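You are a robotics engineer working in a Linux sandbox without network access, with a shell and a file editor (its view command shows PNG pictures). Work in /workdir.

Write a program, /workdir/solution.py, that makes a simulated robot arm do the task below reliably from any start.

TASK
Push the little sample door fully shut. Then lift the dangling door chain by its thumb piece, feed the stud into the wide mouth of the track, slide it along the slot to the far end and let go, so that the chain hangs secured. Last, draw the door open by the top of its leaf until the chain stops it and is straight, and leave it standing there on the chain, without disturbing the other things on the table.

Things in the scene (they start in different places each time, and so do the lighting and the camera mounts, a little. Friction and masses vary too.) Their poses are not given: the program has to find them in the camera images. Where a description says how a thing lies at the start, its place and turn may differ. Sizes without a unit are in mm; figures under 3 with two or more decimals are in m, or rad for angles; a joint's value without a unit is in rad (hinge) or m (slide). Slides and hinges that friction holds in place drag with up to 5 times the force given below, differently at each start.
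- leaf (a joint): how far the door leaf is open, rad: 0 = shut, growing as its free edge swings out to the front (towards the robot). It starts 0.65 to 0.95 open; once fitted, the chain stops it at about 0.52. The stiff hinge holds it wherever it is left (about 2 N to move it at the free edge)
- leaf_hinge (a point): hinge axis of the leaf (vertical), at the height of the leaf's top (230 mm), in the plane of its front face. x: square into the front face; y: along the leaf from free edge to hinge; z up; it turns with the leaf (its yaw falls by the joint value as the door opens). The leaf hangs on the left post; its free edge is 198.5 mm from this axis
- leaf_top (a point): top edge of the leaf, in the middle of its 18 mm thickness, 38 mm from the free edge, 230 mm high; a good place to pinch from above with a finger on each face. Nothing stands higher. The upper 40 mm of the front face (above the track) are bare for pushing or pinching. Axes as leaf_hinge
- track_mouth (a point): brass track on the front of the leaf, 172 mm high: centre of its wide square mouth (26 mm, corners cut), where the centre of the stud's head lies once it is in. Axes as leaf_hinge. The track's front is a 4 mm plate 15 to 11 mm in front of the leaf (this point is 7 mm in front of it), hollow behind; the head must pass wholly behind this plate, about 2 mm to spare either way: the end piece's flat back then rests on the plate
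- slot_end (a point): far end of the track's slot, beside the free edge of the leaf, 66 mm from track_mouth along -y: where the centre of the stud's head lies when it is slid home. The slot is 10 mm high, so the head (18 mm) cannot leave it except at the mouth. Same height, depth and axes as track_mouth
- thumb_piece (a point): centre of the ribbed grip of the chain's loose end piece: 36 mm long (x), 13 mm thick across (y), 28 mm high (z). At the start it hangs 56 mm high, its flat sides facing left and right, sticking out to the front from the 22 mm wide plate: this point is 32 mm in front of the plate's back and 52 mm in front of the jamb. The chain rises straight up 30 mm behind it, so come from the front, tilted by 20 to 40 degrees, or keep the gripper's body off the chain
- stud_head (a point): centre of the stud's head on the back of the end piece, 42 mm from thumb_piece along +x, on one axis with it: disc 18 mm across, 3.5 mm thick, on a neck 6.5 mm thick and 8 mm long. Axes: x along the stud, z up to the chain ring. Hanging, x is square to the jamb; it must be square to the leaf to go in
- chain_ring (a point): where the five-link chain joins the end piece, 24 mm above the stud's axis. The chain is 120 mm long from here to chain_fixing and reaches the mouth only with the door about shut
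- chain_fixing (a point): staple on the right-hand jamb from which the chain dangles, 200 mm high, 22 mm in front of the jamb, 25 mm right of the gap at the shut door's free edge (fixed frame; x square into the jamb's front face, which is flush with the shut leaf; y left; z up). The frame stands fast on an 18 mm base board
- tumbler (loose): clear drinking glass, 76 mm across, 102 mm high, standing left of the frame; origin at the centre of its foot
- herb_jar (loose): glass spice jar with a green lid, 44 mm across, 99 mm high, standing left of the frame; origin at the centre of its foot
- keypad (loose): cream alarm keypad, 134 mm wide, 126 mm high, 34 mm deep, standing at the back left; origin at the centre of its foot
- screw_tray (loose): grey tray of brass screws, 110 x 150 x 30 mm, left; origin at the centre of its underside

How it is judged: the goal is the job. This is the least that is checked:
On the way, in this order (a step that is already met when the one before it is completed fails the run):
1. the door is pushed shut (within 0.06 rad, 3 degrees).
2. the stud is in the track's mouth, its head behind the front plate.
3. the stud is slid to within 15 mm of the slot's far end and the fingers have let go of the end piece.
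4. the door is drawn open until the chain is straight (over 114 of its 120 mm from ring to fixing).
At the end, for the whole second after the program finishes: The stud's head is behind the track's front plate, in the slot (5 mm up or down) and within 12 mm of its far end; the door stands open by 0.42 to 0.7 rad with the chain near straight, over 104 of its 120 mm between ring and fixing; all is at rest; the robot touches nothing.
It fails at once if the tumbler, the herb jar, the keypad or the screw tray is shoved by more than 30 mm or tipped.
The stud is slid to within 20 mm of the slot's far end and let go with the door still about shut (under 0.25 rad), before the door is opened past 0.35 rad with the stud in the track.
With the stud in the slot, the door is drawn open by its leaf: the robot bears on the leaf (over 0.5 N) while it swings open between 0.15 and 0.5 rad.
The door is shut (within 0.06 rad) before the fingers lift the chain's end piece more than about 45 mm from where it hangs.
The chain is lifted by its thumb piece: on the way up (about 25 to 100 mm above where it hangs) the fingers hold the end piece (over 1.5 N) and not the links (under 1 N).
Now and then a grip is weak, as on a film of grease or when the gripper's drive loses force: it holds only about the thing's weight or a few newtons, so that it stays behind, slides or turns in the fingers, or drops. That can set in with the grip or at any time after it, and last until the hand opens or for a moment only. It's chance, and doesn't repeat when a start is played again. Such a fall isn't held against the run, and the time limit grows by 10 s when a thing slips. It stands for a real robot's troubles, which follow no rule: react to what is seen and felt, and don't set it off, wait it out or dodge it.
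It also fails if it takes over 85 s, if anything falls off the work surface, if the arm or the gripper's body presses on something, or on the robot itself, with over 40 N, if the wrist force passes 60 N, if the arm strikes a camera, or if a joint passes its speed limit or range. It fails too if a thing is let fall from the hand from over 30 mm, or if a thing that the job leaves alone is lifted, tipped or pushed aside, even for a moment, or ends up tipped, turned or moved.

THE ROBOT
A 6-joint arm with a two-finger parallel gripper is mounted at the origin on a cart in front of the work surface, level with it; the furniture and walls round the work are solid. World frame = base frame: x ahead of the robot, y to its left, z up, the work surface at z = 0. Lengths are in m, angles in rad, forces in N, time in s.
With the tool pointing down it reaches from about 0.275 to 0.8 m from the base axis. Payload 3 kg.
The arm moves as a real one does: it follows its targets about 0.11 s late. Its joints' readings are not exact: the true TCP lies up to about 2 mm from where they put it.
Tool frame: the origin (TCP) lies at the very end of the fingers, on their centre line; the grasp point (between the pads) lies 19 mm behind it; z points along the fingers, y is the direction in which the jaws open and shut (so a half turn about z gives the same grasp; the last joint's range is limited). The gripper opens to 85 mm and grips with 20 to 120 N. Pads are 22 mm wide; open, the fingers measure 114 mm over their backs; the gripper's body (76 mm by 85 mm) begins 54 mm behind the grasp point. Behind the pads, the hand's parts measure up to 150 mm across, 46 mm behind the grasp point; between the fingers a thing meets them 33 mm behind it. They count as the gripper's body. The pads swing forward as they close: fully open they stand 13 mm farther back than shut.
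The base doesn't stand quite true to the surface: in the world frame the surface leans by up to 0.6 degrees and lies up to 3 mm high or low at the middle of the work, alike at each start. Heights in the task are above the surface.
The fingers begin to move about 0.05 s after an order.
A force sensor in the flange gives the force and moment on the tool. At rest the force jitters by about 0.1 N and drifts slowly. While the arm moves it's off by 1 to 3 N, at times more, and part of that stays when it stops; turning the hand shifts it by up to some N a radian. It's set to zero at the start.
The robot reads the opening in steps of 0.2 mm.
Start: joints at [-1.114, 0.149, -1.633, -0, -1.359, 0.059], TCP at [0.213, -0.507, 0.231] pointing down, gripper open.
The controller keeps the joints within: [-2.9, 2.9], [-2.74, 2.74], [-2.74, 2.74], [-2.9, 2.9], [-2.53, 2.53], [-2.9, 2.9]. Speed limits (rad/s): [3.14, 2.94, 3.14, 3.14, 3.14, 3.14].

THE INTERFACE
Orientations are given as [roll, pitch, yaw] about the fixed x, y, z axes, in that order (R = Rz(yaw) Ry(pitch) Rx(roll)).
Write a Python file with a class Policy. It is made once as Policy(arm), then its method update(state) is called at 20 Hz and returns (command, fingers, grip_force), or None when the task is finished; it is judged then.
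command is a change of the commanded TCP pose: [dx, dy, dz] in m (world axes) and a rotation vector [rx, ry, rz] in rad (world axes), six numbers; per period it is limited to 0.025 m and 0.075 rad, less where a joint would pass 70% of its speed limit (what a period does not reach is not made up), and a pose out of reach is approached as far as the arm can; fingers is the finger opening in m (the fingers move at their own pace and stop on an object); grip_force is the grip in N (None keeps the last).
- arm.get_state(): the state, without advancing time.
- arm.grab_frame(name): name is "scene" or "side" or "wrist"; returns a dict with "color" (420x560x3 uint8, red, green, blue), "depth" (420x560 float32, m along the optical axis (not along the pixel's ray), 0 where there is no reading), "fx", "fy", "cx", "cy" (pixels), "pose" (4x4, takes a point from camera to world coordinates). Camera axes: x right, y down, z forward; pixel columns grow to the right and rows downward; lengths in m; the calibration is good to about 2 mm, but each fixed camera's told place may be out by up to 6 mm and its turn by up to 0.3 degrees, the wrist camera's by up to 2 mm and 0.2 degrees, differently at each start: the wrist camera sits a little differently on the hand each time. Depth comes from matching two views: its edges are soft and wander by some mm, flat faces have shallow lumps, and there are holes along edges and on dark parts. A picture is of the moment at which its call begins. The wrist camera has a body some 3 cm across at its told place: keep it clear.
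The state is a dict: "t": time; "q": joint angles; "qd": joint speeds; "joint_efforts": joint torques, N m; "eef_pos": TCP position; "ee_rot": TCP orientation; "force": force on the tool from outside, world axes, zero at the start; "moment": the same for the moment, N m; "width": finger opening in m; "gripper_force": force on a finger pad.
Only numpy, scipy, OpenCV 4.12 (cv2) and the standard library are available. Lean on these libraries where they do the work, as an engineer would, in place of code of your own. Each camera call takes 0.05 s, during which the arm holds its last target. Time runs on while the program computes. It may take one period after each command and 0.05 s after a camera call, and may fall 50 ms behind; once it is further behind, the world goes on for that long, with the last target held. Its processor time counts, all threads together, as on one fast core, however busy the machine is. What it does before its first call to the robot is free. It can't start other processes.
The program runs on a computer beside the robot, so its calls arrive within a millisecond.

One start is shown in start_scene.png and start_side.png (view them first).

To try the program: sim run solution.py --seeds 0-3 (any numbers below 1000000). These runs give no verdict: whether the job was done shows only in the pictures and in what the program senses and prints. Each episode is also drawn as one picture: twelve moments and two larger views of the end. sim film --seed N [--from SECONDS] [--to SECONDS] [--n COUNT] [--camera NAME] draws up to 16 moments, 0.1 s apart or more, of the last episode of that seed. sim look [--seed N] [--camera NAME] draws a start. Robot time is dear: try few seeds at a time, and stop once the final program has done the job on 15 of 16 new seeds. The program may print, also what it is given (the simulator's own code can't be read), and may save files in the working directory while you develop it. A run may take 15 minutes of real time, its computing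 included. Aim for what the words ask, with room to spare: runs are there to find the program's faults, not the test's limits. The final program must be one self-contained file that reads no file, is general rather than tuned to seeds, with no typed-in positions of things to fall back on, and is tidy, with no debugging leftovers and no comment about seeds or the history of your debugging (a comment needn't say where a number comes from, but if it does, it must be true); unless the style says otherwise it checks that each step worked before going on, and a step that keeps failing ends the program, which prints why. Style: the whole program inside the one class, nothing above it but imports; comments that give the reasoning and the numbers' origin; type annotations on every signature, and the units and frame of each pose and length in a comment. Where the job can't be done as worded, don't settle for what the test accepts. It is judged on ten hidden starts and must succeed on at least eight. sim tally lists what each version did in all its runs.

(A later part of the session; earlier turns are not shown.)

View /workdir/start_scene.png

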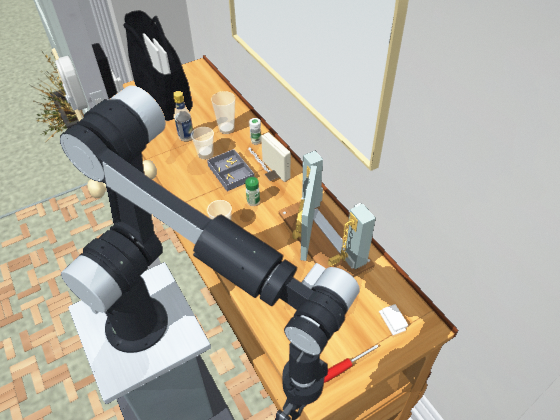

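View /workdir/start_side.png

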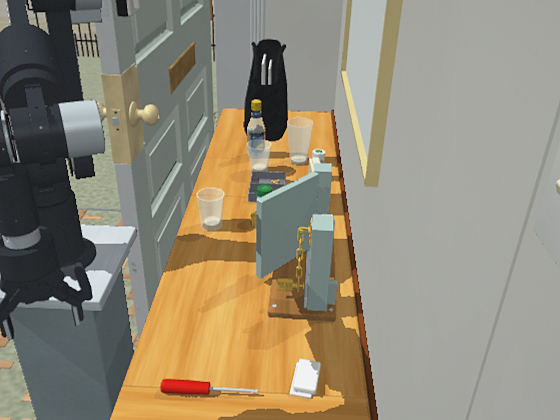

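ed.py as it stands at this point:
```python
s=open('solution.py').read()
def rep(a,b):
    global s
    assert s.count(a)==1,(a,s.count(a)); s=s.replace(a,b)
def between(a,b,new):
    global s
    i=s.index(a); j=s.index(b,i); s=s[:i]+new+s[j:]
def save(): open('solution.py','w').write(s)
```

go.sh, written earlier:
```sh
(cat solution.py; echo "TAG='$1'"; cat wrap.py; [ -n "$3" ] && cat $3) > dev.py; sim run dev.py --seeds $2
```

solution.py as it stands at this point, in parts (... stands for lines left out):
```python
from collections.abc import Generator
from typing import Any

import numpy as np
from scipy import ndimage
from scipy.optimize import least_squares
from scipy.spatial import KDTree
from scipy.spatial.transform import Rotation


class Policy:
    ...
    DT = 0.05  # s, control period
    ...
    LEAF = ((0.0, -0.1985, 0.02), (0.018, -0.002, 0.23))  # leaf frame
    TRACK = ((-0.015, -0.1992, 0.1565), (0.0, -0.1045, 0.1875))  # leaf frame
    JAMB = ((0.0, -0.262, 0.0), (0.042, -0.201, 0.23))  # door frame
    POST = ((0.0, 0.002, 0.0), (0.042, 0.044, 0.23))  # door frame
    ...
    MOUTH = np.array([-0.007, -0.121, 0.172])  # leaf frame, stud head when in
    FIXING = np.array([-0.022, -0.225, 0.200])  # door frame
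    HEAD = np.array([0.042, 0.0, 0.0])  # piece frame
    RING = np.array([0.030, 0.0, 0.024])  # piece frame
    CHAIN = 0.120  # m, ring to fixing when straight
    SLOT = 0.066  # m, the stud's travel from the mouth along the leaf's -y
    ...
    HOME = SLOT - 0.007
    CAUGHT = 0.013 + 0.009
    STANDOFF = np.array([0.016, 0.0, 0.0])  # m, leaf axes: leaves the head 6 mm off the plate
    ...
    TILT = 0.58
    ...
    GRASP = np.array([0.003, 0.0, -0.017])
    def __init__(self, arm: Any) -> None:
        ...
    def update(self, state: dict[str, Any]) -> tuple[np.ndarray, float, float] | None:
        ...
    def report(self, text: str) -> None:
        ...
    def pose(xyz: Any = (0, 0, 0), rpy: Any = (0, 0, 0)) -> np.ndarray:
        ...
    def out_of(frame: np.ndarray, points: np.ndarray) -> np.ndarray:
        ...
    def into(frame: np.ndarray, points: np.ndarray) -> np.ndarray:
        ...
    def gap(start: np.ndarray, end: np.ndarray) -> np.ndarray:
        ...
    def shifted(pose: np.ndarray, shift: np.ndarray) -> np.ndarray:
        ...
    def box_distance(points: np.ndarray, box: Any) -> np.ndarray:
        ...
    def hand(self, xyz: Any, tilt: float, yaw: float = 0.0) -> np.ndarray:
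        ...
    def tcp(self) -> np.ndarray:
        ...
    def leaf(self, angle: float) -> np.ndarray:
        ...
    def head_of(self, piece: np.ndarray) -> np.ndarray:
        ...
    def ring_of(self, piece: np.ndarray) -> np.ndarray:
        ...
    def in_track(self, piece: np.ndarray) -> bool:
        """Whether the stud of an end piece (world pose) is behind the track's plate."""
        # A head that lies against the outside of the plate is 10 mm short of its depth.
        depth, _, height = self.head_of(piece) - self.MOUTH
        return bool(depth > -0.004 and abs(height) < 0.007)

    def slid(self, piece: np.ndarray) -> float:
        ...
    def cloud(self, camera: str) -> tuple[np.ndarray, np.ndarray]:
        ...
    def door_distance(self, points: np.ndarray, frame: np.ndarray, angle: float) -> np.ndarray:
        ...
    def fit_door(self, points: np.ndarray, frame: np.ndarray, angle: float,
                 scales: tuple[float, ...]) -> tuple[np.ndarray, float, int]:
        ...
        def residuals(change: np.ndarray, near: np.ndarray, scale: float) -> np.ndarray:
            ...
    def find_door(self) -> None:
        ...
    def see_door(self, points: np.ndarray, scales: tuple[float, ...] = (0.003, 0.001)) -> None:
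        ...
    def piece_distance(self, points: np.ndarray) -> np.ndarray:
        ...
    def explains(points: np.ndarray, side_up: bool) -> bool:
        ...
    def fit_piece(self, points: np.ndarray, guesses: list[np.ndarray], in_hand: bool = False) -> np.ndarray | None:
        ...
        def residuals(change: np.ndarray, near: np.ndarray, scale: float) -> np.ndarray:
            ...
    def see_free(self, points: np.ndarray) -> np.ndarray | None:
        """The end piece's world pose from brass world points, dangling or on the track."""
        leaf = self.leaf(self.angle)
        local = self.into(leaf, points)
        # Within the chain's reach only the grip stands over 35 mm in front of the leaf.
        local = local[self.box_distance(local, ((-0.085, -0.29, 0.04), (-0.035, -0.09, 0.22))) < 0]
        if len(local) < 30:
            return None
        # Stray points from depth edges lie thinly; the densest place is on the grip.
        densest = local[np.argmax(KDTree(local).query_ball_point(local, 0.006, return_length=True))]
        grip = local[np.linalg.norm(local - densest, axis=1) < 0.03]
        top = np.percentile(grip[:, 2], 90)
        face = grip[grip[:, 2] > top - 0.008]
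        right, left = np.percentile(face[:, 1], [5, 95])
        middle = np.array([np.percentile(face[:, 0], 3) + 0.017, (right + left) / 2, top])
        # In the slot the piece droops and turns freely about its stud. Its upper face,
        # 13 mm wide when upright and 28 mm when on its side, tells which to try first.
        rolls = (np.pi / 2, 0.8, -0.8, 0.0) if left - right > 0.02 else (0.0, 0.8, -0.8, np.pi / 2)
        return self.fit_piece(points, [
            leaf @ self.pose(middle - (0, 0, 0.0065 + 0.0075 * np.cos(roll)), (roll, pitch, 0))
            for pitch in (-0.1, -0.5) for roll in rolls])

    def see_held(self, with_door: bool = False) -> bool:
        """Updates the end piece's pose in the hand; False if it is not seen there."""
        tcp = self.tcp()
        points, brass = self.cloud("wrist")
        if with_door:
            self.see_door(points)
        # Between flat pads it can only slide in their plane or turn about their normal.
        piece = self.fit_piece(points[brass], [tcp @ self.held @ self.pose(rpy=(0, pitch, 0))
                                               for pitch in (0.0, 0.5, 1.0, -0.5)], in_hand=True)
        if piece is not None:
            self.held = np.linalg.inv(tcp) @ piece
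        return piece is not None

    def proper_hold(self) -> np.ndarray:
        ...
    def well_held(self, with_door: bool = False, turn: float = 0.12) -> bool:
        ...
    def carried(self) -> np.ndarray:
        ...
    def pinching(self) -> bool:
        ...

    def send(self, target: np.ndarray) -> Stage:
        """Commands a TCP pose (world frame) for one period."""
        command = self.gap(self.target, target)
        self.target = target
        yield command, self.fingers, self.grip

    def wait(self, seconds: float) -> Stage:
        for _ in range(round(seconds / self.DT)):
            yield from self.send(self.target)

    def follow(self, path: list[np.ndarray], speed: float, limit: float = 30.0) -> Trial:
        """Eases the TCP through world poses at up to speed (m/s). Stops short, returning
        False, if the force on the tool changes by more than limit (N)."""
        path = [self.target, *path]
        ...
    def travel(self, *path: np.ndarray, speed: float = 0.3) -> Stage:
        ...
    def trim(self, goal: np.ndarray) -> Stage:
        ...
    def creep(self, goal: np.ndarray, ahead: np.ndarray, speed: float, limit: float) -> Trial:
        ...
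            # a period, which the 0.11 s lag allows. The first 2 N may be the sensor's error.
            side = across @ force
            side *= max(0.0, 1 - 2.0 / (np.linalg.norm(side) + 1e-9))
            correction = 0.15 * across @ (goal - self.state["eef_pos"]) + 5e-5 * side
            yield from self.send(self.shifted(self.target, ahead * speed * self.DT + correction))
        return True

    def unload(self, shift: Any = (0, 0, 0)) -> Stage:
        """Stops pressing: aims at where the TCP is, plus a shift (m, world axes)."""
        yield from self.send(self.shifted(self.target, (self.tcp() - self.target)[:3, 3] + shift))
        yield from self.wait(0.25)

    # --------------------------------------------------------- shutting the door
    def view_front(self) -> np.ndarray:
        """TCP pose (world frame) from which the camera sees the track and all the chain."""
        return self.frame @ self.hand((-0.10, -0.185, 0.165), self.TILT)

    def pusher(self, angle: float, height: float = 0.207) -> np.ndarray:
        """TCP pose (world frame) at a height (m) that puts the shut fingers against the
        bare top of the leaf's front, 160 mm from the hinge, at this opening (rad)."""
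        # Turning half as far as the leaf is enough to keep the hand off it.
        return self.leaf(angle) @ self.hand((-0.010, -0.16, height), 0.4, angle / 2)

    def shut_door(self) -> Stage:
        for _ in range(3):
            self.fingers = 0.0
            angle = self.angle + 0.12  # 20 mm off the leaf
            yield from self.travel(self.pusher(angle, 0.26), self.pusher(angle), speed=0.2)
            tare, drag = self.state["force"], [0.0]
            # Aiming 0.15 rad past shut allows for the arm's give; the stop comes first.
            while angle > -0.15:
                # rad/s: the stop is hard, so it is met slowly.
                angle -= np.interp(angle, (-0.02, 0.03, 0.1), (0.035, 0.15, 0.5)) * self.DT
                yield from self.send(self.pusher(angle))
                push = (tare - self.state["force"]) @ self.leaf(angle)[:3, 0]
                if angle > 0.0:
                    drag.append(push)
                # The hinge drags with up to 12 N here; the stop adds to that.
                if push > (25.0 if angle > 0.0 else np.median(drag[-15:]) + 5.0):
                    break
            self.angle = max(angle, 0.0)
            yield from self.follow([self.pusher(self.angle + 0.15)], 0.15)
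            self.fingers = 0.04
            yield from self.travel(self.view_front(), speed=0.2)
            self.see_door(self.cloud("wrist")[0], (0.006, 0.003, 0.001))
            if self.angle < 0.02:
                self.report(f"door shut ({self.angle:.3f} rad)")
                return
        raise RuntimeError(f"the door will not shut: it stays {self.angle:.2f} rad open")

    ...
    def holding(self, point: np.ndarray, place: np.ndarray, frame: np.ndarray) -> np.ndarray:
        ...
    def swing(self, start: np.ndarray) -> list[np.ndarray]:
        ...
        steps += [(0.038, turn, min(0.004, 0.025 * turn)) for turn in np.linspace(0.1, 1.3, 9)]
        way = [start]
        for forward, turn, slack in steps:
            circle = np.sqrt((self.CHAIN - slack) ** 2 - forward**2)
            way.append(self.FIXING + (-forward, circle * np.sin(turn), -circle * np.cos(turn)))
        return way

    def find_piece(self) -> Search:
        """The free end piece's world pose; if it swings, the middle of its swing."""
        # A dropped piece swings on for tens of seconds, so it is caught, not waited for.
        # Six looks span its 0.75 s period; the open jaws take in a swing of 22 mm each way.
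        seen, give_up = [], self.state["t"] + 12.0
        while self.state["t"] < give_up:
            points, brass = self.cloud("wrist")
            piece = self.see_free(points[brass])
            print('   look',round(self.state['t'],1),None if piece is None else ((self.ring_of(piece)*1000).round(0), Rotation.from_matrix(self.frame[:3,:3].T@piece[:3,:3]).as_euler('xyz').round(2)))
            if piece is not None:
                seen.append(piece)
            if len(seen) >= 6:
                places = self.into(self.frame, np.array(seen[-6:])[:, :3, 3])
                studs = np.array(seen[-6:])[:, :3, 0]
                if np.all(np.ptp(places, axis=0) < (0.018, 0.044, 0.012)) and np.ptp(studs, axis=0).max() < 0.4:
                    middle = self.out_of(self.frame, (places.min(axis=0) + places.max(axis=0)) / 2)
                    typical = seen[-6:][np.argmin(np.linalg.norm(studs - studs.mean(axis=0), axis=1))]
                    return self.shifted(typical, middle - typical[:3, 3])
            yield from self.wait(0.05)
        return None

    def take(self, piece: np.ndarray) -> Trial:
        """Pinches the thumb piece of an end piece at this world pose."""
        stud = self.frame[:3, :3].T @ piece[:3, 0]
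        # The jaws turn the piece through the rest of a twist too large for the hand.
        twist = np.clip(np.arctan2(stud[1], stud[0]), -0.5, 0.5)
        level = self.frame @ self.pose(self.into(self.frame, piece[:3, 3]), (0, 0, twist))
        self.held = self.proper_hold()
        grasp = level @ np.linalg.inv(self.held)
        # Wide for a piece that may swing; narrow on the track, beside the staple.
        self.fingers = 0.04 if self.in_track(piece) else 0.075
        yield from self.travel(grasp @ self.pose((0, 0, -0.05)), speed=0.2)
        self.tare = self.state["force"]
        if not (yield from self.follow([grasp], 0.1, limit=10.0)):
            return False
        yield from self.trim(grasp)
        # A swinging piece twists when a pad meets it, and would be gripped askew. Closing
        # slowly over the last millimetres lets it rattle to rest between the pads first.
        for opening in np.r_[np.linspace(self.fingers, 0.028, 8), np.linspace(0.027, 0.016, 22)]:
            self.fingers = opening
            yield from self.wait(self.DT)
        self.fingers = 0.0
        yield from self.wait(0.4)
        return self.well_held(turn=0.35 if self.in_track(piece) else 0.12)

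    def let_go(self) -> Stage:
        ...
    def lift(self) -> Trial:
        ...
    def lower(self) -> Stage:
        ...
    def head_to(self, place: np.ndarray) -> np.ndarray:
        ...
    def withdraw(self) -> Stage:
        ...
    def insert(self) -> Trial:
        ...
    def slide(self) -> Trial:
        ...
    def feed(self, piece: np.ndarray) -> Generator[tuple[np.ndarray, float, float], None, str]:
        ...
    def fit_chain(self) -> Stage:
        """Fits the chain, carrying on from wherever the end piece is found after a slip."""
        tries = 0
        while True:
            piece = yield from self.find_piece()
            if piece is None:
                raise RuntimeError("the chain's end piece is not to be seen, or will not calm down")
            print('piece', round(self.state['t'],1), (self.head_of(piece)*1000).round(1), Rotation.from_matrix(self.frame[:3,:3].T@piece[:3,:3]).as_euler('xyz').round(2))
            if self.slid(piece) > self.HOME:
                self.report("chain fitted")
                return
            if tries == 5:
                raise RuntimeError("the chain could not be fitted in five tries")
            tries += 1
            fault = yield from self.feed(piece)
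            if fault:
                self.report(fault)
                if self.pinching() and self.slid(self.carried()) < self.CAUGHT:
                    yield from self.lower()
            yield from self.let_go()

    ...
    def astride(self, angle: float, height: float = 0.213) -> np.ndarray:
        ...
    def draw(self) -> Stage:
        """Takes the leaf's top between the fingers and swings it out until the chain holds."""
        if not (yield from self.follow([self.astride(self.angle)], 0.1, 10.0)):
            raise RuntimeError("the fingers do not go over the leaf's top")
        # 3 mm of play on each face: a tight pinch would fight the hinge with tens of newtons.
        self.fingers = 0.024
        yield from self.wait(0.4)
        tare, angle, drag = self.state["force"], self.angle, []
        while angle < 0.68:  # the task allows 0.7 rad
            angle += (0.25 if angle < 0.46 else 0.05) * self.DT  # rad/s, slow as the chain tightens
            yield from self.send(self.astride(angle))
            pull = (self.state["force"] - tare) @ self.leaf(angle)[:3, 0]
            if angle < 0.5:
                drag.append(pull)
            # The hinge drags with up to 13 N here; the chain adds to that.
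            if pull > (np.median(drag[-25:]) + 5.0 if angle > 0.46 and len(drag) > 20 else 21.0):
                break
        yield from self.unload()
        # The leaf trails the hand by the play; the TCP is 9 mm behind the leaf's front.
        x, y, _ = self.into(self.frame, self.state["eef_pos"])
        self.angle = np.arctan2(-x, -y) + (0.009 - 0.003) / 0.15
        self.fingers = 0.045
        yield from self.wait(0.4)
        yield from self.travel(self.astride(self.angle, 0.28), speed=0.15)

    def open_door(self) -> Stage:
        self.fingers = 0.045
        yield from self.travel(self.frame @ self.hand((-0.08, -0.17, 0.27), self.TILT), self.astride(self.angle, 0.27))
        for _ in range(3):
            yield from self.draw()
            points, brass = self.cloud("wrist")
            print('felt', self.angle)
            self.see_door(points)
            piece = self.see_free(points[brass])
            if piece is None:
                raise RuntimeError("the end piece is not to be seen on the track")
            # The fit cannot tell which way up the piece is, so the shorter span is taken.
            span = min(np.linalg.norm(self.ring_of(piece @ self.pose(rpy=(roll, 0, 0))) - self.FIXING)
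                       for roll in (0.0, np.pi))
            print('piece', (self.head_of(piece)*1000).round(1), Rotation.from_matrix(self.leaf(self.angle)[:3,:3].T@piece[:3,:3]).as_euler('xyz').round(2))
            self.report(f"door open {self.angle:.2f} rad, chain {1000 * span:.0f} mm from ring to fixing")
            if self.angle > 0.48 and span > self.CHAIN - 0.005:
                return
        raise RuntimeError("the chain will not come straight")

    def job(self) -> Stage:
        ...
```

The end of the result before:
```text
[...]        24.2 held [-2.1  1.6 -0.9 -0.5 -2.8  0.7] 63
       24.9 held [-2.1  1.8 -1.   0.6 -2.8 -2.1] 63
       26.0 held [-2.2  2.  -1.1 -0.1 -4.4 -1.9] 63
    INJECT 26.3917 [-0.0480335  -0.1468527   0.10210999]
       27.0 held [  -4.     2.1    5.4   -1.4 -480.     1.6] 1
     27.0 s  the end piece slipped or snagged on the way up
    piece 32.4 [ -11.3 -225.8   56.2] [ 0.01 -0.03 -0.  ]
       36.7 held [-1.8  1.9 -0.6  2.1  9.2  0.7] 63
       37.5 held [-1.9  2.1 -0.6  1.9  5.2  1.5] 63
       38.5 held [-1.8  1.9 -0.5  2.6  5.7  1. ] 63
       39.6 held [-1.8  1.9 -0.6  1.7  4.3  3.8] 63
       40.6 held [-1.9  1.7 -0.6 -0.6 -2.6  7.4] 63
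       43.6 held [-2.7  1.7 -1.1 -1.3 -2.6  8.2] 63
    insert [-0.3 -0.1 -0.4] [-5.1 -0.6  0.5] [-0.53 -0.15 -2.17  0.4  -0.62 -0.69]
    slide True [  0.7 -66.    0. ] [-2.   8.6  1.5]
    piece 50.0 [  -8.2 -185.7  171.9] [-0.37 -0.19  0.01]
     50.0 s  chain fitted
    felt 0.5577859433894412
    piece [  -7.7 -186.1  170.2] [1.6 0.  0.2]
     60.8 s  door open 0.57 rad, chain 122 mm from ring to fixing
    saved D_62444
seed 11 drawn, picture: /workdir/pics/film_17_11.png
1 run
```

```bash
cd /workdir; python3 - <<'E'
from ed import *
import ed,re
between("    def find_piece(","    def take(",'''    def find_piece(self) -> Search:
        """The free end piece's world pose; if it swings, where it would hang at rest."""
        # A dropped piece swings on for tens of seconds, so it is caught, not waited for:
        # as soon as the swing fits the open jaws, and after 4 s in any case.
        seen, start = [], self.state["t"]
        while self.state["t"] < start + 8.0:
            points, brass = self.cloud("wrist")
            piece = self.see_free(points[brass])
            if piece is not None:
                seen.append(piece[:3, 3])
            if piece is not None and len(seen) >= 6:  # six looks span a 0.7 s swing
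                places = np.array(seen[-6:])
                swing = np.ptp(places, axis=0).max()
                if swing < 0.005:
                    return self.shifted(piece, places.mean(axis=0) - places[-1])
                if not self.in_track(piece) and (swing < 0.06 or self.state["t"] > start + 4.0):
                    return self.frame @ self.pose(self.FIXING - (0, 0, self.CHAIN) - self.RING)
            yield from self.wait(self.DT)
        return None

''')
rep("is not to be seen, or will not calm down","is not to be seen")
rep("else 0.075","else 0.08")
rep("depth > -0.004 and","depth > -0.005 and")
rep("""        # The leaf trails the hand by the play; the TCP is 9 mm behind the leaf's front.
        x, y, _ = self.into(self.frame, self.state["eef_pos"])
        self.angle = np.arctan2(-x, -y) + (0.009 - 0.003) / 0.15
""","""        # The rear pad lies on the leaf's back, which is 18 mm behind the hinge's plane.
        x, y, _ = self.into(self.frame, self.state["eef_pos"])
        self.angle = np.arctan2(-x, -y) + (0.018 - self.state["width"] / 2) / np.hypot(x, y)
""")
rep("""            yield from self.draw()
""","""            yield from self.draw()
            yield from self.wait(0.7)  # leaf and chain settle before they are judged
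""")
rep("""            self.see_door(points)
            piece = self.see_free(points[brass])
            if piece is None:
                raise RuntimeError("the end piece is not to be seen on the track")
""","""            self.see_door(points)
            piece = self.see_free(points[brass])
            if piece is None or self.slid(piece) < self.HOME:
                raise RuntimeError("the stud is not to be seen at the slot's end")
""")
ed.s=re.sub(r"\n +print\(('|f\"   ).*","",ed.s)
rep("from scipy import ndimage","from numpy.typing import ArrayLike\nfrom scipy import ndimage")
for a in ("xyz: Any","rpy: Any","box: Any","shift: Any"): ed.s=ed.s.replace(a,a.replace("Any","ArrayLike"))
save()
E
cat solution.py; awk 'length>120' solution.py
```

```text
from collections.abc import Generator
from typing import Any

import numpy as np
from numpy.typing import ArrayLike
from scipy import ndimage
from scipy.optimize import least_squares
from scipy.spatial import KDTree
from scipy.spatial.transform import Rotation


class Policy:
    """Shuts the sample door, fits its chain and draws the door open on the chain.

    The job is one generator (job) that yields a command per control period. The door
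    and the chain's end piece are found by fitting box models to depth points, and
    every contact is made by feel. Units are m, rad, N and s. Poses are 4x4 matrices.

    Frames:
      world  the robot's base frame.
      door   fixed to the door frame: origin on the hinge axis at table height, x into
             the shut door, y to the left, z up.
      leaf   the door frame turned with the leaf; the two agree when it is shut.
      piece  the chain's end piece: origin at the thumb piece's centre, x along the
             stud, z up to the ring.
      tool   origin at the TCP, z along the fingers, y across the jaws.
    """

    # A stage yields (command, fingers, grip force); some return whether they worked.
    Stage = Generator[tuple[np.ndarray, float, float], None, None]
    Trial = Generator[tuple[np.ndarray, float, float], None, bool]
    Search = Generator[tuple[np.ndarray, float, float], None, np.ndarray | None]

    DT = 0.05  # s, control period

    # The door as boxes (low corner, high corner), m. The leaf's sizes and the track's
    # depth are the task's; the other sizes were measured in wrist camera pictures.
    LEAF = ((0.0, -0.1985, 0.02), (0.018, -0.002, 0.23))  # leaf frame
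    TRACK = ((-0.015, -0.1992, 0.1565), (0.0, -0.1045, 0.1875))  # leaf frame
    JAMB = ((0.0, -0.262, 0.0), (0.042, -0.201, 0.23))  # door frame
    POST = ((0.0, 0.002, 0.0), (0.042, 0.044, 0.23))  # door frame

    # Points, m. The mouth's distance from the hinge was measured with the wrist
    # camera; all the rest follows from the task's figures.
    MOUTH = np.array([-0.007, -0.121, 0.172])  # leaf frame, stud head when in
    FIXING = np.array([-0.022, -0.225, 0.200])  # door frame
    HEAD = np.array([0.042, 0.0, 0.0])  # piece frame
    RING = np.array([0.030, 0.0, 0.024])  # piece frame
    CHAIN = 0.120  # m, ring to fixing when straight
    SLOT = 0.066  # m, the stud's travel from the mouth along the leaf's -y
    # Travel (m) that counts as home, with 7 mm for the play of a stud left to hang, and
    # travel from which the whole head is behind the plate (half the mouth, half the head).
    HOME = SLOT - 0.007
    CAUGHT = 0.013 + 0.009
    STANDOFF = np.array([0.016, 0.0, 0.0])  # m, leaf axes: leaves the head 6 mm off the plate

    # The hand leans this far (rad) from the vertical to hold the end piece. Less brings
    # the wrist camera up to the chain; more straightens the wrist into its singularity.
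    TILT = 0.58
    # The thumb piece's centre in the tool frame, m: 2 mm short of the grasp point and
    # 3 mm towards the camera, which keeps the finger tips 10 mm off the end plate.
    GRASP = np.array([0.003, 0.0, -0.017])

    def __init__(self, arm: Any) -> None:
        self.arm = arm
        self.state: dict[str, Any] = {}
        self.target = np.eye(4)  # commanded TCP pose, world frame
        self.fingers = 0.085  # commanded opening, m
        self.grip = 60.0  # N
        self.frame = np.eye(4)  # door frame's pose, world frame
        self.angle = 0.0  # the leaf's opening, rad
        self.held = np.eye(4)  # end piece's pose in the tool frame while it is held
        self.tare = np.zeros(3)  # force reading, N, world axes, last taken free of contact
        self.steps = self.job()

    def update(self, state: dict[str, Any]) -> tuple[np.ndarray, float, float] | None:
        self.state = state
        try:
            return next(self.steps, None)
        except RuntimeError as reason:
            print(f"Stopped at {state['t']:.1f} s: {reason}")
            return None

    def report(self, text: str) -> None:
        print(f"{self.state['t']:5.1f} s  {text}")

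    # ---------------------------------------------------------------- geometry

    @staticmethod
    def pose(xyz: ArrayLike = (0, 0, 0), rpy: ArrayLike = (0, 0, 0)) -> np.ndarray:
        """Pose from a position (m) and roll, pitch, yaw (rad) in the same frame."""
        result = np.eye(4)
        result[:3, :3] = Rotation.from_euler("xyz", rpy).as_matrix()
        result[:3, 3] = xyz
        return result

    @staticmethod
    def out_of(frame: np.ndarray, points: np.ndarray) -> np.ndarray:
        """Points (m) given in a frame, expressed in that frame's parent."""
        return points @ frame[:3, :3].T + frame[:3, 3]

    @staticmethod
    def into(frame: np.ndarray, points: np.ndarray) -> np.ndarray:
        """Points (m) given in a frame's parent, expressed in the frame."""
        return (points - frame[:3, 3]) @ frame[:3, :3]

    @staticmethod
    def gap(start: np.ndarray, end: np.ndarray) -> np.ndarray:
        """Shift (m) and rotation vector (rad) between two poses, in their parent's axes."""
        turn = Rotation.from_matrix(end[:3, :3] @ start[:3, :3].T)
        return np.r_[end[:3, 3] - start[:3, 3], turn.as_rotvec()]

    @staticmethod
    def shifted(pose: np.ndarray, shift: np.ndarray) -> np.ndarray:
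        """The pose moved by a shift (m) along its parent's axes."""
        result = pose.copy()
        result[:3, 3] += shift
        return result

    @staticmethod
    def box_distance(points: np.ndarray, box: ArrayLike) -> np.ndarray:
        """Signed distance (m) of points from a box given in the same frame."""
        low, high = np.array(box)
        excess = np.abs(points - (low + high) / 2) - (high - low) / 2
        return np.linalg.norm(np.maximum(excess, 0), axis=1) + np.minimum(excess.max(axis=1), 0)

    def hand(self, xyz: ArrayLike, tilt: float, yaw: float = 0.0) -> np.ndarray:
        """TCP pose at xyz (m, any upright frame), pointing down and tilt (rad) ahead."""
        return self.pose(xyz, (np.pi, -tilt, yaw))

    def tcp(self) -> np.ndarray:
        """Measured TCP pose, world frame."""
        return self.pose(self.state["eef_pos"], self.state["ee_rot"])

    def leaf(self, angle: float) -> np.ndarray:
        """The leaf's pose, world frame, at an opening (rad)."""
        return self.frame @ self.pose(rpy=(0, 0, -angle))

    def head_of(self, piece: np.ndarray) -> np.ndarray:
        """The stud's head (m, leaf frame) for an end piece pose in the world frame."""
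        return self.into(self.leaf(self.angle), self.out_of(piece, self.HEAD))

    def ring_of(self, piece: np.ndarray) -> np.ndarray:
        """The chain ring (m, door frame) for an end piece pose in the world frame."""
        return self.into(self.frame, self.out_of(piece, self.RING))

    def in_track(self, piece: np.ndarray) -> bool:
        """Whether the stud of an end piece (world pose) is behind the track's plate."""
        # A head that lies against the outside of the plate is 10 mm short of its depth.
        depth, _, height = self.head_of(piece) - self.MOUTH
        return bool(depth > -0.005 and abs(height) < 0.007)

    def slid(self, piece: np.ndarray) -> float:
        """How far (m) the stud of an end piece (world pose) is along the slot; 0 if outside."""
        return float(self.MOUTH[1] - self.head_of(piece)[1]) if self.in_track(piece) else 0.0

    # -------------------------------------------------------------- perception

    def cloud(self, camera: str) -> tuple[np.ndarray, np.ndarray]:
        """A camera's depth points (m, world frame), and which of them may be brass."""
        view = self.arm.grab_frame(camera)
        row, col = np.nonzero(view["depth"])
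        rays = np.c_[(col - view["cx"]) / view["fx"], (row - view["cy"]) / view["fy"], np.ones(len(row))]
        red, _, blue = view["color"][row, col].T.astype(float)
        # Brass has about half as much blue as red, lit or shaded; paint and fingers are grey.
        return self.out_of(view["pose"], rays * view["depth"][row, col, None]), blue < 0.78 * red

    def door_distance(self, points: np.ndarray, frame: np.ndarray, angle: float) -> np.ndarray:
        """Signed distance (m) of world points from a door at this world pose and opening."""
        fixed = self.into(frame, points)
        turned = self.into(self.pose(rpy=(0, 0, -angle)), fixed)
        return np.minimum.reduce([self.box_distance(turned, self.LEAF), self.box_distance(turned, self.TRACK),
                                  self.box_distance(fixed, self.JAMB), self.box_distance(fixed, self.POST)])

    def fit_door(self, points: np.ndarray, frame: np.ndarray, angle: float,
                 scales: tuple[float, ...]) -> tuple[np.ndarray, float, int]:
        """Refines a door's world pose and opening on world points, at each tolerance (m)
        in turn. Also returns how many of the points lie on the result."""
        # Below 0.1 m there are the knob, the plinths and the clutter, none of them modelled.
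        points = points[points[:, 2] > 0.1]
        points = points[:: 1 + len(points) // 20000]

        def residuals(change: np.ndarray, near: np.ndarray, scale: float) -> np.ndarray:
            moved = frame @ self.pose(change[:3], (0, 0, change[3]))
            # The weak second term holds whatever this view cannot tell.
            return np.r_[self.door_distance(near, moved, angle + change[4]) / scale, 50 * change]

        for scale in scales:
            near = points[np.abs(self.door_distance(points, frame, angle)) < 4 * scale]
            change = least_squares(residuals, np.zeros(5), args=(near[:: 1 + len(near) // 2500], scale),
                                   loss="cauchy", x_scale=[0.001] * 3 + [0.01] * 2, max_nfev=12).x
            frame, angle = frame @ self.pose(change[:3], (0, 0, change[3])), angle + change[4]
        return frame, angle, int(np.sum(np.abs(self.door_distance(points, frame, angle)) < scales[-1]))

    def find_door(self) -> None:
        """First fix of the door, good to about 0.01 m, from the two fixed cameras."""
        points = np.vstack([self.cloud(camera)[0] for camera in ("side", "scene")])
        reach, cell = 0.85, 0.01  # m: half the side of a height map about the base, and its grid
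        points = points[(points[:, 2] > 0.15) & (points[:, 2] < 0.40) & (np.hypot(*points[:, :2].T) < reach)]
        cells = tuple(((points[:, :2] + reach) / cell).astype(int).T)
        top, count = np.zeros((2, 171, 171))
        np.maximum.at(top, cells, points[:, 2])
        np.add.at(count, cells, 1)
        # The leaf is the largest patch about 0.23 m high that is no part of something taller.
        level = (top > 0.215) & (count >= 4) & (ndimage.maximum_filter(top, 5) < 0.255)
        labels, patches = ndimage.label(level, np.ones((3, 3)))
        if not patches:
            raise RuntimeError("the fixed cameras show no door")
        plan = points[labels[cells] == 1 + np.argmax(np.bincount(labels[level])[1:]), :2]
        centre = plan.mean(axis=0)
        along = np.linalg.svd(plan - centre, full_matrices=False)[2][0]
        along *= np.sign(along.sum())  # from the free edge the hinge lies away and to the left
        hinge = centre + along * (np.percentile((plan - centre) @ along, 1) - self.LEAF[0][1])
        yaw = np.arctan2(-along[0], along[1])
        points = points[np.linalg.norm(points[:, :2] - hinge, axis=1) < 0.3]
        # The two guesses cover the task's range of openings, 0.65 to 0.95 rad.
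        fits = [self.fit_door(points, self.pose((*hinge, 0), (0, 0, yaw + guess)), guess, (0.012, 0.004))
                for guess in (0.72, 0.88)]
        self.frame, self.angle, _ = fits[int(np.argmax([fit[2] for fit in fits]))]

    def see_door(self, points: np.ndarray, scales: tuple[float, ...] = (0.003, 0.001)) -> None:
        """Updates the door's pose and opening from wrist camera points (m, world frame)."""
        self.frame, self.angle, support = self.fit_door(points, self.frame, self.angle, scales)
        if support < 500:
            raise RuntimeError("the wrist camera does not show the door where it should be")

    def piece_distance(self, points: np.ndarray) -> np.ndarray:
        """Signed distance (m) of points in the piece frame from the end piece."""
        # The task's 36 x 13 x 28 mm grip with 3 mm round edges, then, as the wrist camera
        # shows them, a round collar and the middle of the plate. The model is the same
        # upside down, which is how the piece comes to hang in the slot.
        thumb = self.box_distance(points, ((-0.015, -0.0035, -0.011), (0.015, 0.0035, 0.011))) - 0.003
        collar = np.maximum(np.hypot(points[:, 1], points[:, 2]) - 0.0055, np.abs(points[:, 0] - 0.023) - 0.007)
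        plate = self.box_distance(points, ((0.029, -0.011, -0.010), (0.032, 0.011, 0.010)))
        return np.minimum.reduce([thumb, collar, plate])

    @staticmethod
    def explains(points: np.ndarray, side_up: bool) -> bool:
        """Whether points (m, piece frame) bear a fit out: they must lie all along the grip's
        upper face (a flat side or the top edge) and stop at its free end."""
        x, y, z = points.T
        if side_up:
            on_face = (np.abs(np.abs(y) - 0.0063) < 0.0015) & (np.abs(z) < 0.011)
        else:
            on_face = (np.abs(np.abs(z) - 0.0137) < 0.0015) & (np.abs(y) < 0.004)
        counts = np.histogram(x[on_face], 6, (-0.015, 0.015))[0]
        return bool(counts.min() >= max(5, 0.4 * counts.mean()) and np.sum(on_face & (x < -0.021)) < counts.min())

    def fit_piece(self, points: np.ndarray, guesses: list[np.ndarray], in_hand: bool = False) -> np.ndarray | None:
        """The end piece's world pose from brass world points, starting from each guess
        (world pose) until one fits; None if none does."""
        # Flat pads fix the roll and the yaw; otherwise the prior only steadies the fit.
        prior = np.array([20, 20, 20, 200, 1, 200] if in_hand else [20, 20, 20, 5, 1, 1])

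        def residuals(change: np.ndarray, near: np.ndarray, scale: float) -> np.ndarray:
            miss = self.piece_distance(self.into(self.pose(change[:3], change[3:]), near)) / scale
            # A Cauchy loss on the points only; scipy's would soften the prior too.
            return np.r_[np.sign(miss) * np.sqrt(np.log1p(miss**2)), prior * change]

        for piece in guesses:
            around = points[np.linalg.norm(points - piece[:3, 3], axis=1) < 0.055]
            around = around[self.door_distance(around, self.frame, self.angle) > 0.004]
            for scale in (0.004, 0.0015, 0.0007):
                near = self.into(piece, around)
                # The links crowd the plate's top and back, so those parts are left out.
                near = near[(np.abs(self.piece_distance(near)) < 3 * scale) & (near[:, 0] < 0.030)]
                near = near[:: 1 + len(near) // 600]
                if len(near) < 40:
                    break
< truncated lines 270-415 >
...ff the leaf
            yield from self.travel(self.pusher(angle, 0.26), self.pusher(angle), speed=0.2)
            tare, drag = self.state["force"], [0.0]
            # Aiming 0.15 rad past shut allows for the arm's give; the stop comes first.
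            while angle > -0.15:
                # rad/s: the stop is hard, so it is met slowly.
                angle -= np.interp(angle, (-0.02, 0.03, 0.1), (0.035, 0.15, 0.5)) * self.DT
                yield from self.send(self.pusher(angle))
                push = (tare - self.state["force"]) @ self.leaf(angle)[:3, 0]
                if angle > 0.0:
                    drag.append(push)
                # The hinge drags with up to 12 N here; the stop adds to that.
                if push > (25.0 if angle > 0.0 else np.median(drag[-15:]) + 5.0):
                    break
            self.angle = max(angle, 0.0)
            yield from self.follow([self.pusher(self.angle + 0.15)], 0.15)
            self.fingers = 0.04
            yield from self.travel(self.view_front(), speed=0.2)
            self.see_door(self.cloud("wrist")[0], (0.006, 0.003, 0.001))
            if self.angle < 0.02:
                self.report(f"door shut ({self.angle:.3f} rad)")
                return
        raise RuntimeError(f"the door will not shut: it stays {self.angle:.2f} rad open")

    # ---------------------------------------------------------- fitting the chain

    def holding(self, point: np.ndarray, place: np.ndarray, frame: np.ndarray) -> np.ndarray:
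        """TCP pose (world frame) that holds the end piece square to a frame (world pose),
        with its point (m, piece frame) at a place (m, in that frame)."""
        return frame @ self.pose(place - point) @ np.linalg.inv(self.held)

    def swing(self, start: np.ndarray) -> list[np.ndarray]:
        """The ring's way (m, door frame) from where it hangs to level with the mouth."""
        # Slack links flop over the plate and catch on the stud, so the ring swings about
        # the fixing 4 mm inside the chain's reach. That slack comes only as it swings out,
        # since a straight chain pushed endwise stands like a strut. The ring first comes
        # 38 mm forward, so that the stud passes 15 mm in front of the door knob.
        steps = [(0.012, 0.0, 0.0), (0.026, 0.03, 0.001)]  # forward (m), turn (rad), slack (m)
        steps += [(0.038, turn, min(0.004, 0.025 * turn)) for turn in np.linspace(0.1, 1.3, 9)]
        way = [start]
        for forward, turn, slack in steps:
            circle = np.sqrt((self.CHAIN - slack) ** 2 - forward**2)
            way.append(self.FIXING + (-forward, circle * np.sin(turn), -circle * np.cos(turn)))
        return way

    def find_piece(self) -> Search:
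        """The free end piece's world pose; if it swings, where it would hang at rest."""
        # A dropped piece swings on for tens of seconds, so it is caught, not waited for:
        # as soon as the swing fits the open jaws, and after 4 s in any case.
        seen, start = [], self.state["t"]
        while self.state["t"] < start + 8.0:
            points, brass = self.cloud("wrist")
            piece = self.see_free(points[brass])
            if piece is not None:
                seen.append(piece[:3, 3])
            if piece is not None and len(seen) >= 6:  # six looks span a 0.7 s swing
                places = np.array(seen[-6:])
                swing = np.ptp(places, axis=0).max()
                if swing < 0.005:
                    return self.shifted(piece, places.mean(axis=0) - places[-1])
                if not self.in_track(piece) and (swing < 0.06 or self.state["t"] > start + 4.0):
                    return self.frame @ self.pose(self.FIXING - (0, 0, self.CHAIN) - self.RING)
            yield from self.wait(self.DT)
        return None

    def take(self, piece: np.ndarray) -> Trial:
        """Pinches the thumb piece of an end piece at this world pose."""
        stud = self.frame[:3, :3].T @ piece[:3, 0]
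        # The jaws turn the piece through the rest of a twist too large for the hand.
        twist = np.clip(np.arctan2(stud[1], stud[0]), -0.5, 0.5)
        level = self.frame @ self.pose(self.into(self.frame, piece[:3, 3]), (0, 0, twist))
        self.held = self.proper_hold()
        grasp = level @ np.linalg.inv(self.held)
        # Wide for a piece that may swing; narrow on the track, beside the staple.
        self.fingers = 0.04 if self.in_track(piece) else 0.08
        yield from self.travel(grasp @ self.pose((0, 0, -0.05)), speed=0.2)
        self.tare = self.state["force"]
        if not (yield from self.follow([grasp], 0.1, limit=10.0)):
            return False
        yield from self.trim(grasp)
        # A swinging piece twists when a pad meets it, and would be gripped askew. Closing
        # slowly over the last millimetres lets it rattle to rest between the pads first.
        for opening in np.r_[np.linspace(self.fingers, 0.028, 8), np.linspace(0.027, 0.016, 22)]:
            self.fingers = opening
            yield from self.wait(self.DT)
        self.fingers = 0.0
        yield from self.wait(0.4)
        return self.well_held(turn=0.35 if self.in_track(piece) else 0.12)

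    def let_go(self) -> Stage:
        """Opens the fingers and backs away along them to where the chain can be seen."""
        self.fingers = 0.035
        yield from self.wait(0.5)
        yield from self.travel(self.target @ self.pose((0, 0, -0.045)), self.view_front(), speed=0.15)

    def lift(self) -> Trial:
        """Carries the dangling end piece up towards the mouth, looking at it on the way."""
        way = self.swing(self.ring_of(self.carried()))
        for part in (way[1:4], way[4:8], way[8:]):
            if not (yield from self.follow([self.holding(self.RING, ring, self.frame) for ring in part], 0.12, 10.0)):
                return False
            yield from self.wait(0.15)
            if not self.well_held():
                return False
        return True

    def lower(self) -> Stage:
        """Takes the end piece back down, so that it is not let fall."""
        seen = self.see_held()
        yield from self.withdraw()
        here = self.ring_of(self.carried())
        way = np.array(self.swing(self.FIXING - (0, 0, self.CHAIN - 0.001)))
        if not seen:  # the ring's place is unsure, so the chain gets 20 mm of slack
            way[:, 1:] += (self.FIXING - way)[:, 1:] / 6
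        nearest = int(np.argmin(np.linalg.norm(way - here, axis=1)))
        yield from self.follow([self.shifted(self.target, self.frame[:3, :3] @ (ring - here))
                                for ring in way[nearest::-1]], 0.12, 10.0)
        yield from self.wait(0.2)

    def head_to(self, place: np.ndarray) -> np.ndarray:
        """The TCP position (m, world frame) that brings the held stud's head to a place
        (m, leaf frame) without turning the hand."""
        return self.state["eef_pos"] + self.leaf(self.angle)[:3, :3] @ (place - self.head_of(self.carried()))

    def withdraw(self) -> Stage:
        """Backs the held stud out through the mouth, if it is in the track."""
        yield from self.unload()
        if self.in_track(self.carried()):
            for place in (self.MOUTH, self.MOUTH - self.STANDOFF):
                shift = self.head_to(place) - self.state["eef_pos"]
                yield from self.follow([self.shifted(self.target, shift)], 0.03, 12.0)
                yield from self.wait(0.2)

    def insert(self) -> Trial:
        """Feeds the held stud into the mouth until the end piece rests on the track."""
        for _ in range(3):
            before = self.holding(self.HEAD, self.MOUTH - self.STANDOFF, self.leaf(self.angle))
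            if not (yield from self.follow([before], 0.08, 10.0)):
                return False
            yield from self.wait(0.3)
            # Stud and track are measured in one picture, so the camera's own error cancels.
            if not self.well_held(with_door=True):
                return False
            leaf = self.leaf(self.angle)
            before = self.holding(self.HEAD, self.MOUTH - self.STANDOFF, leaf)
            yield from self.follow([before], 0.05)
            yield from self.trim(before)
            self.tare = self.state["force"]
            # The end piece meets the plate about 2 mm past the head's place: slowly there.
            for depth, speed in ((-0.003, 0.015), (0.003, 0.005)):
                if not (yield from self.creep(self.head_to(self.MOUTH + (depth, 0, 0)), leaf[:3, 0], speed, 3.0)):
                    break
            yield from self.unload(-0.0005 * leaf[:3, 0])
            if not self.well_held():
                return False
            depth, _, height = self.head_of(self.carried()) - self.MOUTH
            if depth > -0.0015 and abs(height) < 0.003:
                return True
            yield from self.withdraw()
        return False

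    def slide(self) -> Trial:
        """Slides the held stud along the slot until it meets the far end."""
        along = -self.leaf(self.angle)[:3, 1]
        depth = self.head_of(self.carried())[0] - self.MOUTH[0]
        # Slowly into the slot, as joint friction throws the hand off its line when it
        # starts, and slowly against the end, aiming 4 mm past it.
        for travel, speed in ((0.016, 0.010), (self.SLOT - 0.006, 0.030), (self.SLOT + 0.004, 0.010)):
            if not (yield from self.creep(self.head_to(self.MOUTH + (depth, -travel, 0)), along, speed, 7.0)):
                break
        yield from self.unload(-0.0005 * along)
        seen = self.see_held()
        return seen and self.slid(self.carried()) > self.HOME

    def feed(self, piece: np.ndarray) -> Generator[tuple[np.ndarray, float, float], None, str]:
        """One try at bringing the end piece home from this world pose. Returns what went
        wrong, or nothing."""
        if not (yield from self.take(piece)):
            return "no good hold on the thumb piece"
        if not self.in_track(piece) and not (yield from self.lift()):
            return "the end piece slipped or snagged on the way up"
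        for _ in range(2):
            if not self.in_track(self.carried()) and not (yield from self.insert()):
                return "the end piece slipped or the stud missed the mouth"
            if (yield from self.slide()):
                return ""
            if self.slid(self.carried()) > self.CAUGHT or not self.pinching():
                break
            yield from self.withdraw()
        return "the stud did not reach the slot's end"

    def fit_chain(self) -> Stage:
        """Fits the chain, carrying on from wherever the end piece is found after a slip."""
        tries = 0
        while True:
            piece = yield from self.find_piece()
            if piece is None:
                raise RuntimeError("the chain's end piece is not to be seen")
            if self.slid(piece) > self.HOME:
                self.report("chain fitted")
                return
            if tries == 5:
                raise RuntimeError("the chain could not be fitted in five tries")
            tries += 1
            fault = yield from self.feed(piece)
            if fault:
                self.report(fault)
                if self.pinching() and self.slid(self.carried()) < self.CAUGHT:
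                    yield from self.lower()
            yield from self.let_go()

    # ----------------------------------------------------------- opening the door

    def astride(self, angle: float, height: float = 0.213) -> np.ndarray:
        """TCP pose (world frame) at a height (m) astride the leaf's top at this opening (rad)."""
        # 48 mm from the free edge the pads clear the end piece, and the camera is over it.
        return self.leaf(angle) @ self.hand((0.009, -0.15, height), 0.0, -np.pi / 2)

    def draw(self) -> Stage:
        """Takes the leaf's top between the fingers and swings it out until the chain holds."""
        if not (yield from self.follow([self.astride(self.angle)], 0.1, 10.0)):
            raise RuntimeError("the fingers do not go over the leaf's top")
        # 3 mm of play on each face: a tight pinch would fight the hinge with tens of newtons.
        self.fingers = 0.024
        yield from self.wait(0.4)
        tare, angle, drag = self.state["force"], self.angle, []
        while angle < 0.68:  # the task allows 0.7 rad
            angle += (0.25 if angle < 0.46 else 0.05) * self.DT  # rad/s, slow as the chain tightens
            yield from self.send(self.astride(angle))
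            pull = (self.state["force"] - tare) @ self.leaf(angle)[:3, 0]
            if angle < 0.5:
                drag.append(pull)
            # The hinge drags with up to 13 N here; the chain adds to that.
            if pull > (np.median(drag[-25:]) + 5.0 if angle > 0.46 and len(drag) > 20 else 21.0):
                break
        yield from self.unload()
        # The rear pad lies on the leaf's back, which is 18 mm behind the hinge's plane.
        x, y, _ = self.into(self.frame, self.state["eef_pos"])
        self.angle = np.arctan2(-x, -y) + (0.018 - self.state["width"] / 2) / np.hypot(x, y)
        self.fingers = 0.045
        yield from self.wait(0.4)
        yield from self.travel(self.astride(self.angle, 0.28), speed=0.15)

    def open_door(self) -> Stage:
        self.fingers = 0.045
        yield from self.travel(self.frame @ self.hand((-0.08, -0.17, 0.27), self.TILT), self.astride(self.angle, 0.27))
        for _ in range(3):
            yield from self.draw()
            yield from self.wait(0.7)  # leaf and chain settle before they are judged
            points, brass = self.cloud("wrist")
            self.see_door(points)
            piece = self.see_free(points[brass])
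            if piece is None or self.slid(piece) < self.HOME:
                raise RuntimeError("the stud is not to be seen at the slot's end")
            # The fit cannot tell which way up the piece is, so the shorter span is taken.
            span = min(np.linalg.norm(self.ring_of(piece @ self.pose(rpy=(roll, 0, 0))) - self.FIXING)
                       for roll in (0.0, np.pi))
            self.report(f"door open {self.angle:.2f} rad, chain {1000 * span:.0f} mm from ring to fixing")
            if self.angle > 0.48 and span > self.CHAIN - 0.005:
                return
        raise RuntimeError("the chain will not come straight")

    def job(self) -> Stage:
        self.target = self.tcp()
        self.find_door()
        # The fingers stay 70 mm above the door, and nothing near it stands higher.
        yield from self.travel(self.shifted(self.target, np.array([0, 0, 0.30 - self.target[2, 3]])),
                               self.frame @ self.hand((-0.13, -0.11, 0.30), 0.4), speed=0.35)
        self.see_door(self.cloud("wrist")[0], (0.005, 0.002, 0.001))
        self.report(f"door found, {self.angle:.2f} rad open")
        yield from self.shut_door()
        yield from self.fit_chain()
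        yield from self.open_door()
```

```bash
cd /workdir; python3 - <<'E'
from ed import *
rep("""    # The door as boxes (low corner, high corner), m. The leaf's sizes and the track's
    # depth are the task's; the other sizes were measured in wrist camera pictures.
""","""    # The door as boxes (low corner, high corner), m. The leaf's free edge, top and thickness
    # and the track's depth are the task's; the rest was read off wrist camera pictures.
""")
rep("""    # Points, m. The mouth's distance from the hinge was measured with the wrist
    # camera; all the rest follows from the task's figures.
""","""    # Points, m. The distances of the mouth and the fixing from the hinge were measured
    # with the wrist camera; all the rest follows from the task's figures.
""")
rep("""    # The thumb piece's centre in the tool frame, m: 2 mm short of the grasp point and
    # 3 mm towards the camera, which keeps the finger tips 10 mm off the end plate.
""","""    # The thumb piece's centre in the tool frame, m: from the grasp point 2 mm towards the
    # tips and 3 mm towards the camera, which keeps the tips over 10 mm off the end plate.
""")
rep("self.grip = 60.0  # N","self.grip = 60.0  # N, mid range: the stud bears on the track 42 mm from the pads")
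rep("""float, float] | None:
        self.state""","""float, float] | None:
        \"\"\"Runs the job for one period; a stage that gives up ends it with its reason.\"\"\"
        self.state""")
rep("""        \"\"\"Updates the door's pose and opening from wrist camera points (m, world frame).\"\"\"
""","""        \"\"\"Updates the door's pose and opening from wrist camera points (m, world frame).
        The view must show the top of the leaf or the track: nothing else gives the height.\"\"\"
""")
rep("""        points = points[(points[:, 2] > 0.15) &""","""        # Heights in m, world frame: over the small clutter, and enough to show taller things.
        points = points[(points[:, 2] > 0.15) &""")
rep("        top, count = np.zeros((2, 171, 171))","        side = round(2 * reach / cell) + 1\n        top, count = np.zeros((2, side, side))")
rep("""        centre = plan.mean(axis=0)
""","""        centre = plan.mean(axis=0)  # plan, centre and hinge: x and y in m, world frame
""")
rep("""        for piece in guesses:
""","""        for piece in guesses:
            # Distances in m: the piece lies within 55 mm of its origin, off the door itself.
""")
rep("""        local = self.into(leaf, points)
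""","""        local = self.into(leaf, points)  # m, leaf frame, as are all lengths below
""")
rep("""    def wait(self, seconds: float) -> Stage:
""","""    def wait(self, seconds: float) -> Stage:
        \"\"\"Holds the target pose while the fingers follow their order.\"\"\"
""")
rep("""        return self.frame @ self.hand((-0.10, -0.185, 0.165), self.TILT)""","""        # m, door frame: the fingers stay 20 mm in front of a fitted thumb piece.
        return self.frame @ self.hand((-0.10, -0.185, 0.165), self.TILT)""")
rep("""        # Turning half as far as the leaf is enough to keep the hand off it.
""","""        # m, leaf frame: leaning 0.4 rad, the pads' leading corner is 10 mm ahead of the TCP.
        # Turning half as far as the leaf is enough to keep the hand off it.
""")
rep("""    def shut_door(self) -> Stage:
""","""    def shut_door(self) -> Stage:
        \"\"\"Pushes the leaf along its arc until the stop is felt, then looks that it is shut.\"\"\"
""")
rep("""            if self.angle < 0.02:
""","""            if self.angle < 0.02:  # rad, a third of what the task allows
""")
rep("""                swing = np.ptp(places, axis=0).max()
""","""                swing = np.ptp(places, axis=0).max()  # m, along the world's axes
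""")
rep("""        level = self.frame @ self.pose(self.into(self.frame, piece[:3, 3]), (0, 0, twist))
""","""        # World poses of the piece, were it level, and of the TCP when it holds it so.
        level = self.frame @ self.pose(self.into(self.frame, piece[:3, 3]), (0, 0, twist))
""")
rep("""        yield from self.travel(grasp @ self.pose((0, 0, -0.05)), speed=0.2)
        self.tare = self.state["force"]
""","""        yield from self.travel(grasp @ self.pose((0, 0, -0.05)), speed=0.2)  # 50 mm back, tool frame
        self.tare = self.state["force"]
""")
rep("""        return self.well_held(turn=0.35""","""        # In the slot the piece droops by about 0.2 rad, and can be slid like that.
        return self.well_held(turn=0.35""")
rep("""        yield from self.travel(self.target @ self.pose((0, 0, -0.045)), self""","""        # 45 mm back in the tool frame takes the tips off the grip.
        yield from self.travel(self.target @ self.pose((0, 0, -0.045)), self""")
rep("""        way = self.swing(self.ring_of(self.carried()))
""","""        way = self.swing(self.ring_of(self.carried()))
        # The piece weighs little, so 10 N on the hand means that the chain has snagged.
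""")
rep("""        here = self.ring_of(self.carried())
""","""        here = self.ring_of(self.carried())  # m, door frame, like the way
""")
rep("""        for _ in range(3):
            before = self""","""        for _ in range(3):
            # TCP pose, world frame, with the stud square in front of the mouth.
            before = self""")
rep("""            if depth > -0.0015 and abs""","""            # m, leaf axes: inside the task's 2 mm of depth; the round neck finds the slot.
            if depth > -0.0015 and abs""")
rep("""        depth = self.head_of(self.carried())[0] - self.MOUTH[0]
""","""        depth = self.head_of(self.carried())[0] - self.MOUTH[0]  # m, leaf frame, kept as it is
""")
rep("""        # 48 mm from the free edge the pads clear the end piece, and the camera is over it.
""","""        # m, leaf frame: mid thickness, and 48 mm from the free edge, where the pads clear
        # the end piece and the camera looks down on it.
""")
rep("""    def open_door(self) -> Stage:
        self.fingers = 0.045
""","""    def open_door(self) -> Stage:
        \"\"\"Draws the door open, then looks that the chain is straight and the stud still home.\"\"\"
        self.fingers = 0.045
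        # m, door frame: up in front of the end piece, then 40 mm over the leaf's top.
""")
rep("""            if self.angle > 0.48 and""","""            # The chain stops the leaf at about 0.52 rad; the task calls 114 mm straight.
            if self.angle > 0.48 and""")
rep("""    def job(self) -> Stage:
""","""    def job(self) -> Stage:
        \"\"\"The whole task, from the start pose to the hand clear above the open door.\"\"\"
""")
rep("""        # The fingers stay 70 mm above the door, and nothing near it stands higher.
""","""        # Up to 0.30 m (world frame), 70 mm over the door, then to a place (m, door frame)
        # from which the wrist camera sees the leaf and both posts.
""")
save()
E
awk 'length>120' solution.py; sed -i 's/W=0.022/W=0.03/' iB.py; sh go.sh B 12 iB.py; sh go.sh A 13 iA.py
```

```text
seed 12: ran (62.61 s, 0.96 s of it while the program computed)
  peaks (forces smoothed over 0.04 s; joint_speed as a share of its limit): {'wrist_N': 24.34, 'joint_speed': 0.52}
  printed:
      3.3 s  door found, 0.92 rad open
      9.1 s  door shut (-0.003 rad)
    INJECT 20.025 [-0.00892451 -0.12098739  0.17185627]
     21.1 s  the end piece slipped or the stud missed the mouth
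     49.5 s  chain fitted
     61.1 s  door open 0.56 rad, chain 121 mm from ring to fixing
    saved B_80133
seed 12 drawn, picture: /workdir/pics/film_18_12.png
1 run
seed 13: ran (66.18 s, 0.82 s of it while the program computed)
  peaks (forces smoothed over 0.04 s; joint_speed as a share of its limit): {'wrist_N': 16.56, 'joint_speed': 0.51}
  printed:
      3.4 s  door found, 0.93 rad open
      9.4 s  door shut (-0.003 rad)
    INJECT 17.6917 [-0.03691986 -0.11840515  0.16127544]
     18.3 s  the end piece slipped or the stud missed the mouth
     30.2 s  the end piece slipped or snagged on the way up
     52.8 s  chain fitted
     64.6 s  door open 0.57 rad, chain 122 mm from ring to fixing
    saved A_84269
seed 13 drawn, picture: /workdir/pics/film_19_13.png
1 run
```

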